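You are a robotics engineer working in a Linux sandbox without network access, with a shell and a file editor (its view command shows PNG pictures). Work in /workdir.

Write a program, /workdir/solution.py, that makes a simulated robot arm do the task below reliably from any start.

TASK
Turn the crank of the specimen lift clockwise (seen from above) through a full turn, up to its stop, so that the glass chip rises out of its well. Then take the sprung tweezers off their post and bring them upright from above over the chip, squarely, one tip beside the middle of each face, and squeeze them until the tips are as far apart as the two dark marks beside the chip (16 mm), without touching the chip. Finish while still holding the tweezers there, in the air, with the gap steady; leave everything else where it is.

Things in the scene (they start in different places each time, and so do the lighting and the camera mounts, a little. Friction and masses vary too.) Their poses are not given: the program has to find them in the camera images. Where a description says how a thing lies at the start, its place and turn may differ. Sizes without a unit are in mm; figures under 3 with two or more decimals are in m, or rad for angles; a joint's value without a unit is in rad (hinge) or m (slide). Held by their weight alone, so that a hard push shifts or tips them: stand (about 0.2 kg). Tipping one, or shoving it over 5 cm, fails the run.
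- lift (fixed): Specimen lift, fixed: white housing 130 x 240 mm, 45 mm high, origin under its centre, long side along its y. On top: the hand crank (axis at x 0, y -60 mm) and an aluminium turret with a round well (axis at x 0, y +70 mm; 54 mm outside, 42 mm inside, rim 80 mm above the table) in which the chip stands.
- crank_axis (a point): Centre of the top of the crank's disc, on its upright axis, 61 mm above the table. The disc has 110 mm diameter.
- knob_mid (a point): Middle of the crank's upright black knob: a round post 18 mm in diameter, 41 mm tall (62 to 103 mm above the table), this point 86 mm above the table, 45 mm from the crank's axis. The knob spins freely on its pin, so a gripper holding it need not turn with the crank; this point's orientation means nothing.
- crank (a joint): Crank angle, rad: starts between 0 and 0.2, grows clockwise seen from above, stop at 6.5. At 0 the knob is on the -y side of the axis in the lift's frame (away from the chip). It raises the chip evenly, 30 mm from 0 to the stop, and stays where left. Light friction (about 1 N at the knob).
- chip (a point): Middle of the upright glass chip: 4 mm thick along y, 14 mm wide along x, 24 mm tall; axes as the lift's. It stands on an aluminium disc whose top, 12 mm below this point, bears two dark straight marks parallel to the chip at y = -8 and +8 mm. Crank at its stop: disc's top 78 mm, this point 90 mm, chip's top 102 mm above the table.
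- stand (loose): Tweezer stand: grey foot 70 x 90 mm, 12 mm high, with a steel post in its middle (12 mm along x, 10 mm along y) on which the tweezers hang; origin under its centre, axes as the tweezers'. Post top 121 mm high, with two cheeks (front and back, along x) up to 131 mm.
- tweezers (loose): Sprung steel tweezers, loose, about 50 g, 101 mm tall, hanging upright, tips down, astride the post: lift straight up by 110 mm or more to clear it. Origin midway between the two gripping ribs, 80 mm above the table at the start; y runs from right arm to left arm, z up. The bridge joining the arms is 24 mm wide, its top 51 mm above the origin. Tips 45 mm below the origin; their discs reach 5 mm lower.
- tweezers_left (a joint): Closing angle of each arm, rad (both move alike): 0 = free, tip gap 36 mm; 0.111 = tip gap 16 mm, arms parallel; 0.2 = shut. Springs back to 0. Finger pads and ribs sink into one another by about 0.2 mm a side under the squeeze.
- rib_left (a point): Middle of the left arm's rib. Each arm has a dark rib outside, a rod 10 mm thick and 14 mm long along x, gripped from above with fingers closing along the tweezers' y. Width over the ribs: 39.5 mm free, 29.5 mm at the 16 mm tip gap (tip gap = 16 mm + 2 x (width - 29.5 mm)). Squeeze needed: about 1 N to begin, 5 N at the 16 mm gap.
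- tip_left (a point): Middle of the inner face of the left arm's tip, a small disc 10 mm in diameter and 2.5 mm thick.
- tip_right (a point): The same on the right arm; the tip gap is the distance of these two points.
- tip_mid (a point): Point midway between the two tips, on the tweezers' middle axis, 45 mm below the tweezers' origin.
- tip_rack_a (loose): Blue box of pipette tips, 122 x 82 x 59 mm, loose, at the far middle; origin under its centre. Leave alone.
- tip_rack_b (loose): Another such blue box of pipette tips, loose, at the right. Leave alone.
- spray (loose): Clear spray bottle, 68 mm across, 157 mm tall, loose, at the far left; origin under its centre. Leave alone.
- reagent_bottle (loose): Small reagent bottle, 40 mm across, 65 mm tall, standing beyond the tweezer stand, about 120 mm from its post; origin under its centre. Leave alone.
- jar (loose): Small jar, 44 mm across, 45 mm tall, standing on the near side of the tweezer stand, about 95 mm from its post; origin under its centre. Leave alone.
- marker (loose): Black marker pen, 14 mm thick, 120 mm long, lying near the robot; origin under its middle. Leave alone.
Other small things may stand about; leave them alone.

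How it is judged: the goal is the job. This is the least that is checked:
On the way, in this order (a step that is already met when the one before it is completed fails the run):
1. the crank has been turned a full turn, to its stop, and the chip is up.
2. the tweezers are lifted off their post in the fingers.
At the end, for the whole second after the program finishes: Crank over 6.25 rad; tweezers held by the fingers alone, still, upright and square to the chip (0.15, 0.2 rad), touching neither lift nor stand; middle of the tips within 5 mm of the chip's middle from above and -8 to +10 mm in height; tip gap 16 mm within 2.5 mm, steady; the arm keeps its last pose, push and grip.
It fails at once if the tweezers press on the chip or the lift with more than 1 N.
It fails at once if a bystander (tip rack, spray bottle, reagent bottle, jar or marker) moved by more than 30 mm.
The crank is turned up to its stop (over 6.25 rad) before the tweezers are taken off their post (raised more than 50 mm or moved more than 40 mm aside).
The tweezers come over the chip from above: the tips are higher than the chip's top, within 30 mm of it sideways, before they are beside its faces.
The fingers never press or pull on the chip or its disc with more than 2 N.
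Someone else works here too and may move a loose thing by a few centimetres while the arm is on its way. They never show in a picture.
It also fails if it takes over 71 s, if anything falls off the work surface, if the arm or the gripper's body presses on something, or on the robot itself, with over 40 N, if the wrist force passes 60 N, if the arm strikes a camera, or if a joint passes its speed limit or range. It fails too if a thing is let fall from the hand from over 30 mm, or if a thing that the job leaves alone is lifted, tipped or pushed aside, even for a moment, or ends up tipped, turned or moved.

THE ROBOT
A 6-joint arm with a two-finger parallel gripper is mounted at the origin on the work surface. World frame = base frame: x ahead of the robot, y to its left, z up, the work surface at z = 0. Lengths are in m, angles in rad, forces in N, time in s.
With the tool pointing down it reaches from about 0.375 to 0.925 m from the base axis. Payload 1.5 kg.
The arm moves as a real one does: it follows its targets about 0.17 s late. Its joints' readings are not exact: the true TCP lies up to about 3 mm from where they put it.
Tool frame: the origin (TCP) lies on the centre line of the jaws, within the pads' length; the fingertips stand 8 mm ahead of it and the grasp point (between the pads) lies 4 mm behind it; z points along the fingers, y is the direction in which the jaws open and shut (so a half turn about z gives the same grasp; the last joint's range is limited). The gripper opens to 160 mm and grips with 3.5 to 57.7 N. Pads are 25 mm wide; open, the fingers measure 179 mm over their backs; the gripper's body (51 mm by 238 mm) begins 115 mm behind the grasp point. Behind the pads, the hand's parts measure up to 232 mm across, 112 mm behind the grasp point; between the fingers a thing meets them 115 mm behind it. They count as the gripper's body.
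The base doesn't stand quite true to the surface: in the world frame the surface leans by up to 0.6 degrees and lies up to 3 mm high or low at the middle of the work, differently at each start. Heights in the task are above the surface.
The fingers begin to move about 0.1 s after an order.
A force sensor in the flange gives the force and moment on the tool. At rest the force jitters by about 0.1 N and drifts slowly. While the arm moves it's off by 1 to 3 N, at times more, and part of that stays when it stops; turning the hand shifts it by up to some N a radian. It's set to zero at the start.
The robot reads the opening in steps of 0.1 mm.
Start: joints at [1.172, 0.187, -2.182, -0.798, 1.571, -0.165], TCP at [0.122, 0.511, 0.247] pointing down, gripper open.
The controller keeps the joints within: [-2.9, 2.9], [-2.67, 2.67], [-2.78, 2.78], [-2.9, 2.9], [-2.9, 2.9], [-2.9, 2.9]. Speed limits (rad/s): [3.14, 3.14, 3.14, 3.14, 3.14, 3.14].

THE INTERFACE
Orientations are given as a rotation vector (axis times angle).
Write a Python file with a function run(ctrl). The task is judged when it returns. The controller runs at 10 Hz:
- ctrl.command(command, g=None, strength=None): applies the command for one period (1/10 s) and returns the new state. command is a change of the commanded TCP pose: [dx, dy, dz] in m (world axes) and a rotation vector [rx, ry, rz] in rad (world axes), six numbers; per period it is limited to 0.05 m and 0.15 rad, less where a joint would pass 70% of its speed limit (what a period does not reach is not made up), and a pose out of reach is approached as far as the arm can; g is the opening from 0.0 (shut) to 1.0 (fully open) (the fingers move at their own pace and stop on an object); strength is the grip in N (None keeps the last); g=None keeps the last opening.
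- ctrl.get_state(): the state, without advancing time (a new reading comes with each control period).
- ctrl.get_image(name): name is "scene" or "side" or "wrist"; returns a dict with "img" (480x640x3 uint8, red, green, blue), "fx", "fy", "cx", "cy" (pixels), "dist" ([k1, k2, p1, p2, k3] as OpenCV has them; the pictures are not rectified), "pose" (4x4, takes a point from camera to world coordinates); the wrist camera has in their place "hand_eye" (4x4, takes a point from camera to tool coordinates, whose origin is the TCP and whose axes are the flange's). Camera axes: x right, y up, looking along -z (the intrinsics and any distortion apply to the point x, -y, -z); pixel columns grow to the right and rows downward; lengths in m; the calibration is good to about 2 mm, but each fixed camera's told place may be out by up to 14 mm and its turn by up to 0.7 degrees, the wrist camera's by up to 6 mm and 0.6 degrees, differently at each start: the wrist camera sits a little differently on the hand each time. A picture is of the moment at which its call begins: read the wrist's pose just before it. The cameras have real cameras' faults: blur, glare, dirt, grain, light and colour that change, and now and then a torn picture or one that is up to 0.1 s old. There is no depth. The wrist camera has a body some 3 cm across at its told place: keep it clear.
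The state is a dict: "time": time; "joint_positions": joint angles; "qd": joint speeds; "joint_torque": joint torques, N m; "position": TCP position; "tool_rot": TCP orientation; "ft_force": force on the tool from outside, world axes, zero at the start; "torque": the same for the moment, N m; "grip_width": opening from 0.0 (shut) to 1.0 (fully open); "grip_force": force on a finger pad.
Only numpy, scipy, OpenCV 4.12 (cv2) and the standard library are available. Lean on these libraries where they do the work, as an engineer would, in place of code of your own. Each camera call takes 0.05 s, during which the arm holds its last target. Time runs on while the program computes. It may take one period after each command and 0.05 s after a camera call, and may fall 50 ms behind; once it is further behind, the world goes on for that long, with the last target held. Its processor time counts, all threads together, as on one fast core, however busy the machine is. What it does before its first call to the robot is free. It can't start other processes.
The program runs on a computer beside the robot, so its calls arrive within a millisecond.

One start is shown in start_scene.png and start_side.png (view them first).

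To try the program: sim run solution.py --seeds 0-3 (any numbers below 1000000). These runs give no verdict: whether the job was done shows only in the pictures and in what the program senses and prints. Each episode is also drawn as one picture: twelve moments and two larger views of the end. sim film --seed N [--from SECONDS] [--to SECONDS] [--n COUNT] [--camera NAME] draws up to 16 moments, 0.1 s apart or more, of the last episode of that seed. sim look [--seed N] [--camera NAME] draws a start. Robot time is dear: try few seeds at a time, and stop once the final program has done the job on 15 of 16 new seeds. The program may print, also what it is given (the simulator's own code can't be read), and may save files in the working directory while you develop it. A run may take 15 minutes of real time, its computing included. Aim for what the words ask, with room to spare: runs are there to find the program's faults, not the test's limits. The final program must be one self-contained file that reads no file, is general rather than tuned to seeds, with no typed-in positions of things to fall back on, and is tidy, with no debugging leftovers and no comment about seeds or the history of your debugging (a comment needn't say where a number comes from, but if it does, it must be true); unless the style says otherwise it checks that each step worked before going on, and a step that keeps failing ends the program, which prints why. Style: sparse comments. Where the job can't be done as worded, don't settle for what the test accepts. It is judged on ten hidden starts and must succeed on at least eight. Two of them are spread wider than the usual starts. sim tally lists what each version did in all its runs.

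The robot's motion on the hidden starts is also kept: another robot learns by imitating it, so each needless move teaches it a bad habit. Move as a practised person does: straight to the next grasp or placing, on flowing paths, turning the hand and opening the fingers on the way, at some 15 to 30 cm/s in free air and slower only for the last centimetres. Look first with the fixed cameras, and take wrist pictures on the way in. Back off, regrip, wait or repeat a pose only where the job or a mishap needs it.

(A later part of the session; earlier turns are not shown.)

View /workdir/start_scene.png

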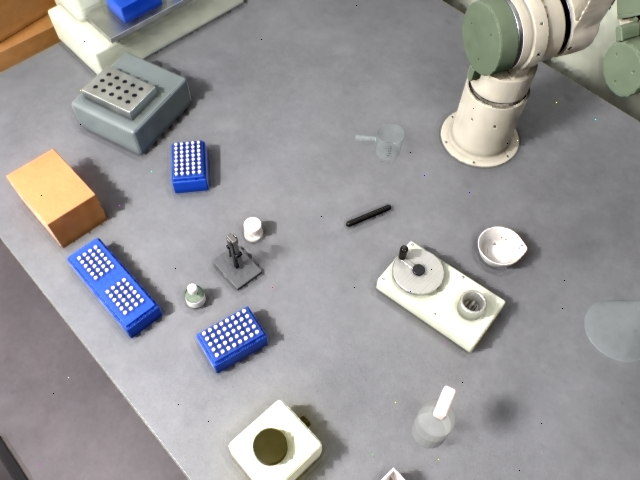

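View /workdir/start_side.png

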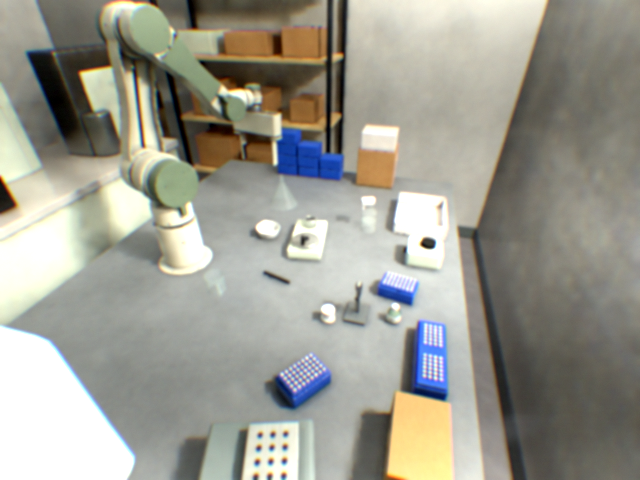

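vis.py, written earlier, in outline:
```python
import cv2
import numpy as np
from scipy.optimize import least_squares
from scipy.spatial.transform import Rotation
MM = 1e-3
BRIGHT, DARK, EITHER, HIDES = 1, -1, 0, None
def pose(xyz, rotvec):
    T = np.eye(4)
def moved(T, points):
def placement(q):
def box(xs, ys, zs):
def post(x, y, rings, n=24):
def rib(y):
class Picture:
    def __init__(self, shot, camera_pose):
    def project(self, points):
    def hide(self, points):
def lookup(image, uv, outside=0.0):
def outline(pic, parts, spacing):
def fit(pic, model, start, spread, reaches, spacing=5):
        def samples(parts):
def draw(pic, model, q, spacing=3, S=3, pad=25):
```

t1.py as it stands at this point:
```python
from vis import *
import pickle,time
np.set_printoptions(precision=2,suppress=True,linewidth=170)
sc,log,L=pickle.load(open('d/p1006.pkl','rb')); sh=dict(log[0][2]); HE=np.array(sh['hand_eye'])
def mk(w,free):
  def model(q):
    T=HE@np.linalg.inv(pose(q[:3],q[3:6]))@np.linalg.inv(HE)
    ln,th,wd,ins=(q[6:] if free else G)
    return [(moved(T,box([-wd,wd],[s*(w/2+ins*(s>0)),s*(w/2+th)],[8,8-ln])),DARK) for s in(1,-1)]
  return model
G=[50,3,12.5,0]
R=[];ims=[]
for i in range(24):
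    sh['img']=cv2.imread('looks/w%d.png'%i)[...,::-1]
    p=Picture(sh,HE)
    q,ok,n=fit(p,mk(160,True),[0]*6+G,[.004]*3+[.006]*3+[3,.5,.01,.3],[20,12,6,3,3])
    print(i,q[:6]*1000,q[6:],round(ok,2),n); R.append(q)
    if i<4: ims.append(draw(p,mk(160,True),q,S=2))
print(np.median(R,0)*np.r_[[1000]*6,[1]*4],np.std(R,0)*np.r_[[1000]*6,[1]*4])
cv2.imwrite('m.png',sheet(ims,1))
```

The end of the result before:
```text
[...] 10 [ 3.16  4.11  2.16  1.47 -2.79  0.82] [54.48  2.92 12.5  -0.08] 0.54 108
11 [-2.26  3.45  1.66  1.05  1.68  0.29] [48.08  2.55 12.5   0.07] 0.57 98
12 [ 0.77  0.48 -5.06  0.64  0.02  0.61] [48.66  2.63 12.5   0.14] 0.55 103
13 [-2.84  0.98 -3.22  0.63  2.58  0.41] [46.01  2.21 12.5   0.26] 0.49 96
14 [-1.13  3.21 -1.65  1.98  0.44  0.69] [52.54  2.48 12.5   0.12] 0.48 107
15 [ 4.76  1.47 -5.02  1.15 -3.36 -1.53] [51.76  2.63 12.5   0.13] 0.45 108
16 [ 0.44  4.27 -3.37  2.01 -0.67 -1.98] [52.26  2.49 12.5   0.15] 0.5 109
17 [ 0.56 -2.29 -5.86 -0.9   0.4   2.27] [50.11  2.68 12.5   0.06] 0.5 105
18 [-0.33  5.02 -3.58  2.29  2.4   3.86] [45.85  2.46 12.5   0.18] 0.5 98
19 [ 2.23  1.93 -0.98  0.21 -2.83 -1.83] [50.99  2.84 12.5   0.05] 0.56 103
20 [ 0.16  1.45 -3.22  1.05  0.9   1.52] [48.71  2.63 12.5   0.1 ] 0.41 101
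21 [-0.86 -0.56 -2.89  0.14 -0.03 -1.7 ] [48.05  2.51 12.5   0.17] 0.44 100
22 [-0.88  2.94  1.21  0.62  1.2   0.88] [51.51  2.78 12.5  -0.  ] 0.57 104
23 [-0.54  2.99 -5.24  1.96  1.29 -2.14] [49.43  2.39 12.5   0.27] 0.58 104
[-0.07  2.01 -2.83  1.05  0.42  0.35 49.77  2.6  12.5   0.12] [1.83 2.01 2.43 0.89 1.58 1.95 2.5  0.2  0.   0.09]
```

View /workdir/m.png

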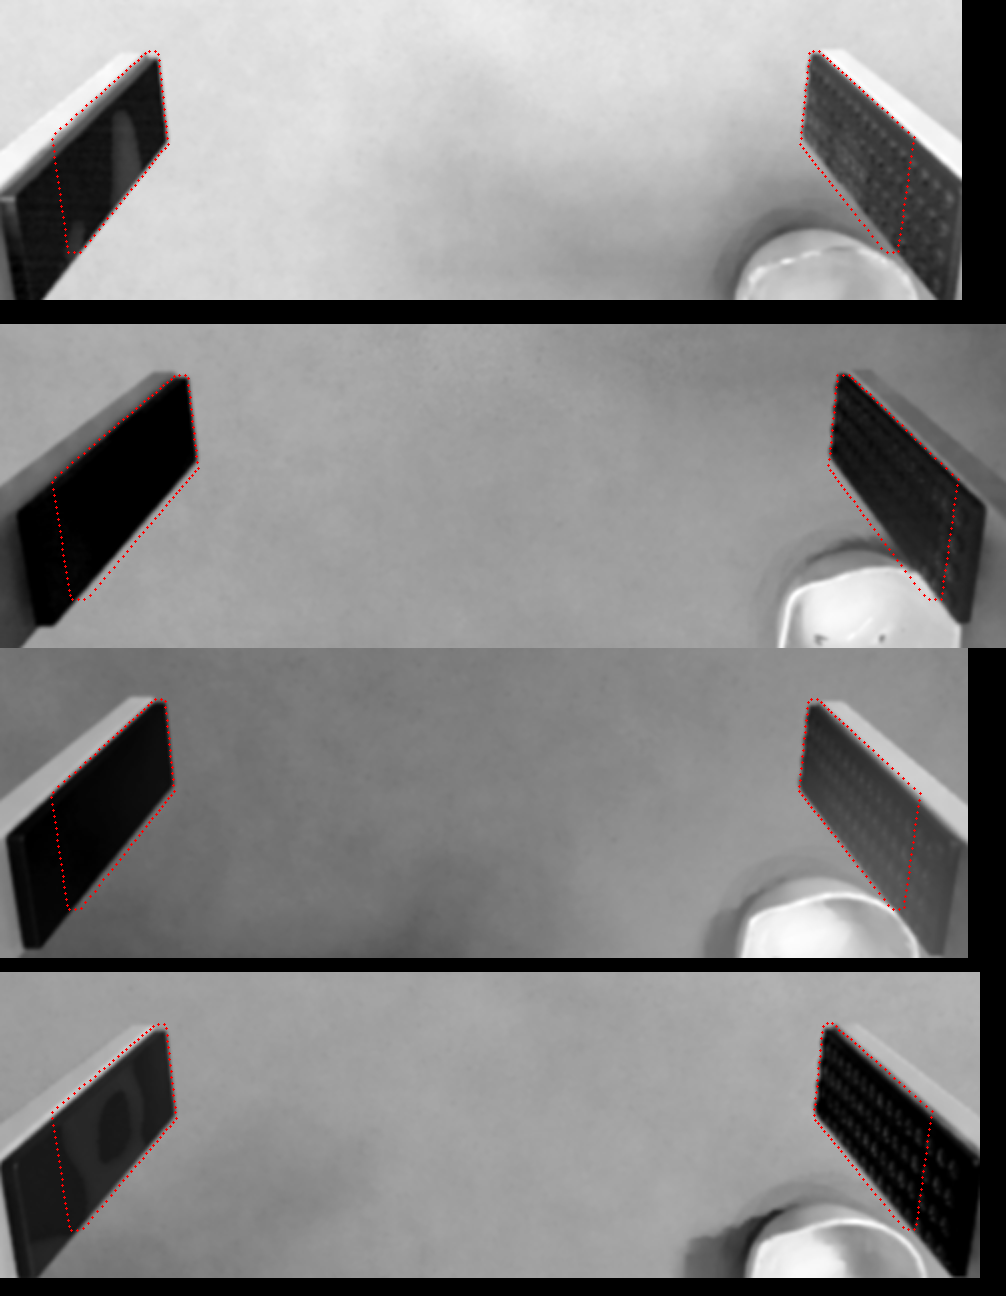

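```bash
cd /workdir; sed -i 's/G=\[50,3,12.5,0\]/G=[63,3,11.5,0]/; s/\[3,.5,.01,.3\]/[3,.5,.5,.3]/' t1.py; cat >> t1.py <<'E'
print()
for k in (1006,1022):
  sc,log,L=pickle.load(open('d/p%d.pkl'%k,'rb'))
  for t,s,sh in log:
    if t=='mv': continue
    q,ok,n=fit(Picture(sh,HE),mk(160*s['grip_width'],False),[0]*6,[.004]*3+[.006]*3,[20,12,6,3,3])
    print(k,round(s['grip_width'],2),q[:6]*1000,q[6:],round(ok,2),n)
E
sed -i 's/^print()/G=np.median(R,0)[6:]/' t1.py; python3 t1.py
```

View /workdir/m.png

```text
0 [-1.78  3.92 -2.23  1.74 -2.14 -4.21] [65.93  3.05 11.41  0.17] 0.93 128
1 [ 4.09  3.06 -1.38  1.29 -0.77 -3.76] [66.29  3.02 11.32  0.2 ] 0.99 128
2 [-0.39  4.53  0.36  0.41  3.92  2.55] [65.81  3.04 11.41  0.02] 0.99 126
3 [-0.23  1.08 -3.83  0.37 -1.38 -1.69] [66.13  3.   11.26  0.18] 0.99 129
4 [ 0.24 -1.47  2.52 -0.38  0.67 -6.22] [65.84  2.96 11.25  0.19] 0.98 121
5 [-1.2  -3.75 -0.19 -1.47  1.75  4.05] [65.82  3.09 11.37  0.17] 0.98 123
6 [-1.68  1.89 -5.26  0.88 -0.07 -3.26] [62.31  2.9  11.38  0.17] 0.8 124
7 [ 1.95  1.02 -2.49  2.43  1.97 -4.87] [66.18  2.98 11.27  0.21] 1.0 128
8 [ 2.3   2.34 -2.04  0.54  3.09  4.91] [66.2   3.01 11.37  0.15] 0.98 128
9 [-2.    1.23 -2.92 -2.13  2.71 -0.33] [66.19  2.95 11.36  0.19] 0.88 128
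10 [ 3.73  3.27  2.29 -0.18 -1.88 -4.28] [66.16  2.91 11.31  0.15] 0.97 123
11 [-1.15  4.56  1.71  0.98  5.23  1.89] [66.04  2.92 11.3   0.22] 0.99 124
12 [ 0.32 -0.19 -5.45  0.02 -1.65  0.5 ] [66.2   3.01 11.29  0.13] 0.99 131
13 [-1.77  1.01 -1.52 -1.82  2.62 -7.04] [67.17  3.07 11.34  0.16] 0.83 128
14 [-1.32  3.53 -1.7  -1.   -0.62 -1.03] [66.16  2.93 11.34  0.11] 1.0 128
15 [ 5.22  0.56 -5.02  3.39 -1.97 -0.46] [66.14  3.   11.32  0.15] 1.0 130
16 [ 1.22  4.27 -3.28  1.82  2.16  1.78] [66.4   2.97 11.31  0.18] 0.99 131
17 [ 1.31 -1.69 -5.72  0.13  3.19  5.26] [66.31  3.05 11.3   0.18] 0.88 130
18 [-0.72  4.89 -4.2   0.52  1.17  3.34] [66.34  2.96 11.32  0.2 ] 0.92 132
19 [ 2.87  2.25 -1.02 -2.35 -0.45  5.61] [66.2   2.9  11.31  0.12] 1.0 126
20 [-0.09  0.98 -3.55  1.5  -0.27 -3.35] [66.24  3.01 11.33  0.16] 1.0 129
21 [ 0.3  -0.57 -3.2  -1.39  4.23 -0.66] [66.32  3.   11.34  0.18] 0.98 129
22 [-0.43  2.41  1.1  -1.55  2.02 -3.65] [66.14  2.93 11.3   0.21] 1.0 124
23 [ 0.31  2.55 -3.65  2.41  1.75 -3.42] [67.02  3.05 11.29  0.19] 0.82 131
[ 0.07  2.07 -2.36  0.39  1.46 -0.84 66.18  3.   11.32  0.17] [1.96 2.15 2.37 1.52 2.11 3.67 0.84 0.05 0.04 0.04]
1006 1.0 [-1.81  3.87 -2.08  1.98 -2.37 -4.91] [] 0.87 129
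1006 1.0 [-1.81  4.21 -2.09  0.72 -2.54 -5.88] [] 1.0 129
1006 0.4 [-2.26  4.3  -1.5   0.76 -3.66 -3.64] [] 0.94 110
1006 0.2 [-2.57  4.58 -0.64  1.11 -5.53 -2.81] [] 0.98 106
1006 0.45 [-2.22  4.3  -1.56  0.76 -3.3  -3.36] [] 0.95 111
1006 0.45 [-2.23  4.27 -1.5   0.7  -3.41 -3.51] [] 0.93 110
1006 0.45 [-2.23  4.27 -1.52  0.71 -3.38 -3.47] [] 0.94 110
1022 1.0 [ 4.09  3.1  -1.5   1.14 -0.78 -3.78] [] 0.99 127
1022 1.0 [ 4.05  3.08 -1.49  0.96 -0.85 -3.68] [] 0.99 127
1022 0.4 [ 3.94  3.32 -0.89  0.51 -1.31 -2.31] [] 0.97 109
1022 0.2 [ 3.89  3.67  0.11  0.79 -1.93 -1.22] [] 0.98 105
1022 0.45 [ 4.06  3.31 -0.98  0.51 -0.61 -2.44] [] 0.95 110
1022 0.45 [ 4.05  3.3  -1.08  0.56 -0.57 -2.39] [] 0.98 110
1022 0.45 [ 4.04  3.29 -1.1   0.54 -0.57 -2.37] [] 0.96 110
```

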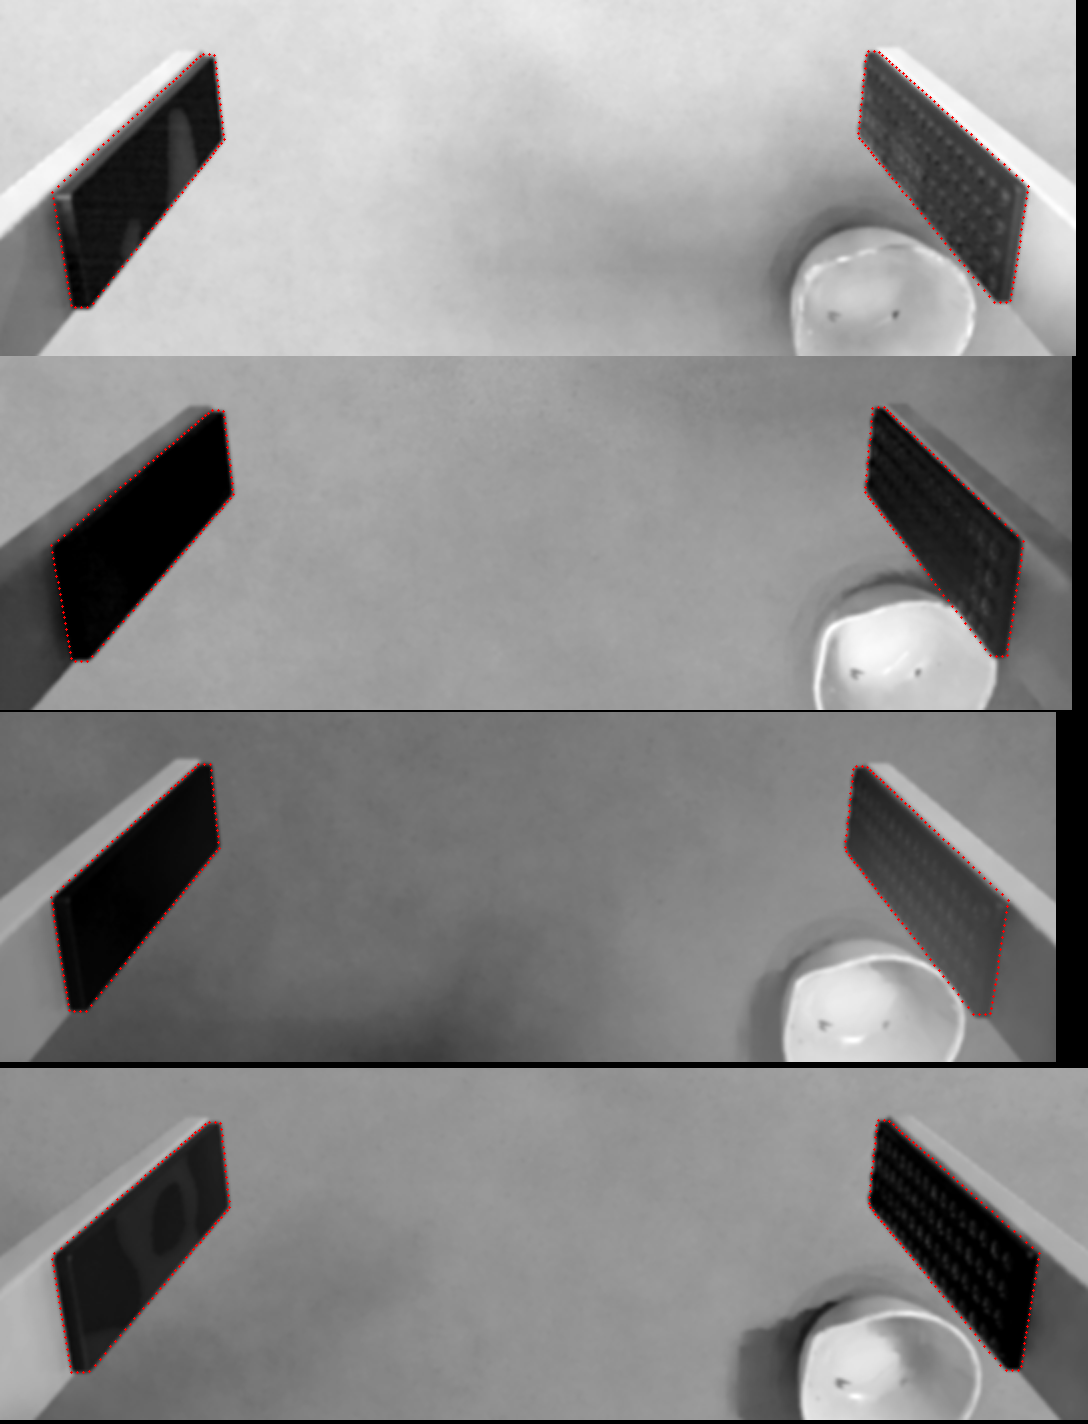

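```bash
cd /workdir; cat >> vis.py <<'E'


def tool_pose(state):
    return pose(state["position"], state["tool_rot"])


def pads(opening):
    return [box([-11.3, 11.3], [s * opening / 2, s * (opening / 2 + 3)], [8, -58.2]) for s in (1, -1)]


def hand(opening):
    """Generous hulls round the fingers and the gripper's body, in the tool frame."""
    fingers = [np.vstack([box([-15, 15], [s * (opening / 2 - 2), s * (opening / 2 + 12)], [10]),
                          box([-17, 17], [s * (opening / 2 - 2), s * (opening / 2 + 22)], [-115])]) for s in (1, -1)]
    slides = [box([-20, 20], [s * (opening / 2), s * (opening / 2 + 60)], [-90, -115]) for s in (1, -1)]
    return fingers + slides


def calibrate(shot, opening):
    told = np.asarray(shot["hand_eye"])
    def model(q):
        T = told @ np.linalg.inv(told @ pose(q[:3], q[3:]))
        return [(moved(T, p), DARK) for p in pads(opening)]
    q, ok, _ = fit(Picture(shot, told), model, np.zeros(6), [0.004] * 3 + [0.006] * 3, [24, 14, 8, 5, 3, 3])
    return told @ pose(q[:3], q[3:]), ok

def wrist(shot, s, HE):
    T = tool_pose(s)
    p = Picture(shot, T @ HE)
    for h in hand(160 * s["grip_width"]): p.hide(moved(T, h))
    return p
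E
cat > t2.py <<'E'
from vis import *
import pickle,time
np.set_printoptions(precision=1,suppress=True,linewidth=170)
def lift(q):
    hr,hz,bev,ro,ri,rd=q[7:]
    T=placement(q); kx,ky=-45*np.sin(q[6]),-60-45*np.cos(q[6])
    P=[(post(kx,ky,[(9,70),(9,101),(7,103)]),DARK),(post(kx,ky,[(9,62),(9,70)]),HIDES),
       (post(0,-60,[(hr,62),(hr,hz)]),DARK),(post(0,70,[(ri,80)]),EITHER),(post(0,70,[(ro,80)]),EITHER),(post(0,70,[(27,80),(27,45)]),HIDES),
       (post(0,-60,[(rd,60.5)],36),EITHER),(box([-65+bev,65-bev],[-120+bev,120-bev],[44]),BRIGHT)]
    return [(moved(T,v),s) for v,s in P]
def stand(q):
    bx,by,cx0,cx1,bev,ry=q[6:]
    T=placement(q)
    P=[(box([-bx,bx],[-by,by],[131]),EITHER),(box([cx0,cx1],[-5,5],[131]),EITHER),(box([-cx0,-cx1],[-5,5],[131]),EITHER)]
    P+=[(np.vstack([box([-5,5],[s*9,s*12],[130]),box([-4,4],[s*13,s*16],[83])]),HIDES) for s in (1,-1)]
    P+=[(rib(ry),DARK),(rib(-ry),DARK),(box([-9,9],[-5,5],[131,12]),HIDES),(box([-35+bev,35-bev],[-45+bev,45-bev],[11.5]),EITHER)]
    return [(moved(T,v),s) for v,s in P]
ims=[];ims2=[]
for k,l0,s0 in ((1006,[.508,.125,0,-.35],[.575,-.207,0,.2]),(1022,[.622,-.182,0,.27],[.656,.222,0,-.25])):
  sc,log,L=pickle.load(open('d/p%d.pkl'%k,'rb'))
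  HE,ok=calibrate(log[0][2],160)
  st=[l for l in log if l[0]=='still']
  q=np.r_[l0,0,0,.1,13,68,0,27,21,55]
  for t,s,sh in st[:4]:
    t0=time.time();p=wrist(sh,s,HE)
    q[4:6]=0
    if t is st[0][0] and sh is st[0][2]: q=fit(p,lift,q,[.01]*3+[.05,.008,.008,.1]+[.001]*6,[30,20,10,5])[0]
    q,ok,n=fit(p,lift,q,[.01]*3+[.05,.008,.008,.1]+[1,3,.01,.5,.5,.5],[6,4,3])
    print(k,q[:7]*1000,q[7:],round(ok,2),n,round(time.time()-t0,3)); ims.append(draw(p,lift,q,S=2))
  q=np.r_[s0,0,0,5,12,6.5,9,0,14.75];q[2]=0
  for t,s,sh in st[4:]:
    p=wrist(sh,s,HE)
    if sh is st[4][2]: q=fit(p,stand,q,[.01,.01,.003,.1,.003,.003]+[.001]*6,[20,14,10,5])[0]
    q,ok,n=fit(p,stand,q,[.01,.01,.005,.1,.006,.006]+[1,.5,1,1,.01,.01],[5,4,3],3)
    print(k,q[:6]*1000,q[6:],round(ok,2),n); ims2.append(draw(p,stand,q,S=4))
cv2.imwrite('m.png',sheet(ims,2));cv2.imwrite('m2.png',sheet(ims2,2))
E
python3 t2.py
```

View /workdir/m.png

View /workdir/m2.png

```text
1006 [ 527.7  129.9   -0.3 -339.9    7.7  -13.2   74. ] [13.1 68.1  0.  26.5 21.3 54.6] 0.79 292 0.082
1006 [ 527.2  129.2    2.  -336.5    1.5   -9.5   55.5] [13.1 67.5  0.  25.8 21.8 54.1] 0.82 322 0.036
1006 [ 526.8  129.2    0.7 -338.4   -1.1  -10.3   77.2] [12.9 68.3  0.  25.6 22.3 54.1] 0.75 335 0.037
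1006 [ 527.   129.7   -0.4 -337.3    0.1   -7.9  100.5] [12.9 69.3  0.  25.4 22.3 54.2] 0.82 293 0.036
1006 [ 589.9 -206.4   -7.3  181.3    3.4   -2.8] [ 4.7 11.9  7.2  7.8  0.  14.8] 0.84 174
1006 [ 589.5 -206.6   -8.2  182.9    6.2   -8.4] [ 4.9 11.7  7.4  7.4  0.  14.8] 0.84 202
1022 [ 610.8 -191.1   -5.4  309.8    5.4   -3.7   87.2] [13.3 67.9 -0.  26.7 21.  54.6] 0.78 274 0.08
1022 [ 610.8 -191.4   -4.1  310.8    1.2   -3.7   87.2] [13.4 67.2 -0.  26.3 21.1 54.5] 0.71 273 0.035
1022 [ 610.9 -191.5   -2.3  310.9    2.    -5.5   71.7] [13.4 67.1  0.  26.2 21.6 54.5] 0.79 281 0.037
1022 [ 610.9 -191.4   -3.2  311.3    3.5   -5.7   76.7] [13.3 67.6  0.  26.2 21.9 54.4] 0.82 282 0.036
1022 [ 639.8  213.8  -12.7 -261.3    1.5    1.2] [ 5.  11.8  6.5  9.   0.  14.8] 0.88 152
1022 [ 639.   213.6  -13.8 -259.     1.7   -3. ] [ 5.  11.5  6.5  9.1  0.  14.8] 0.87 178
```

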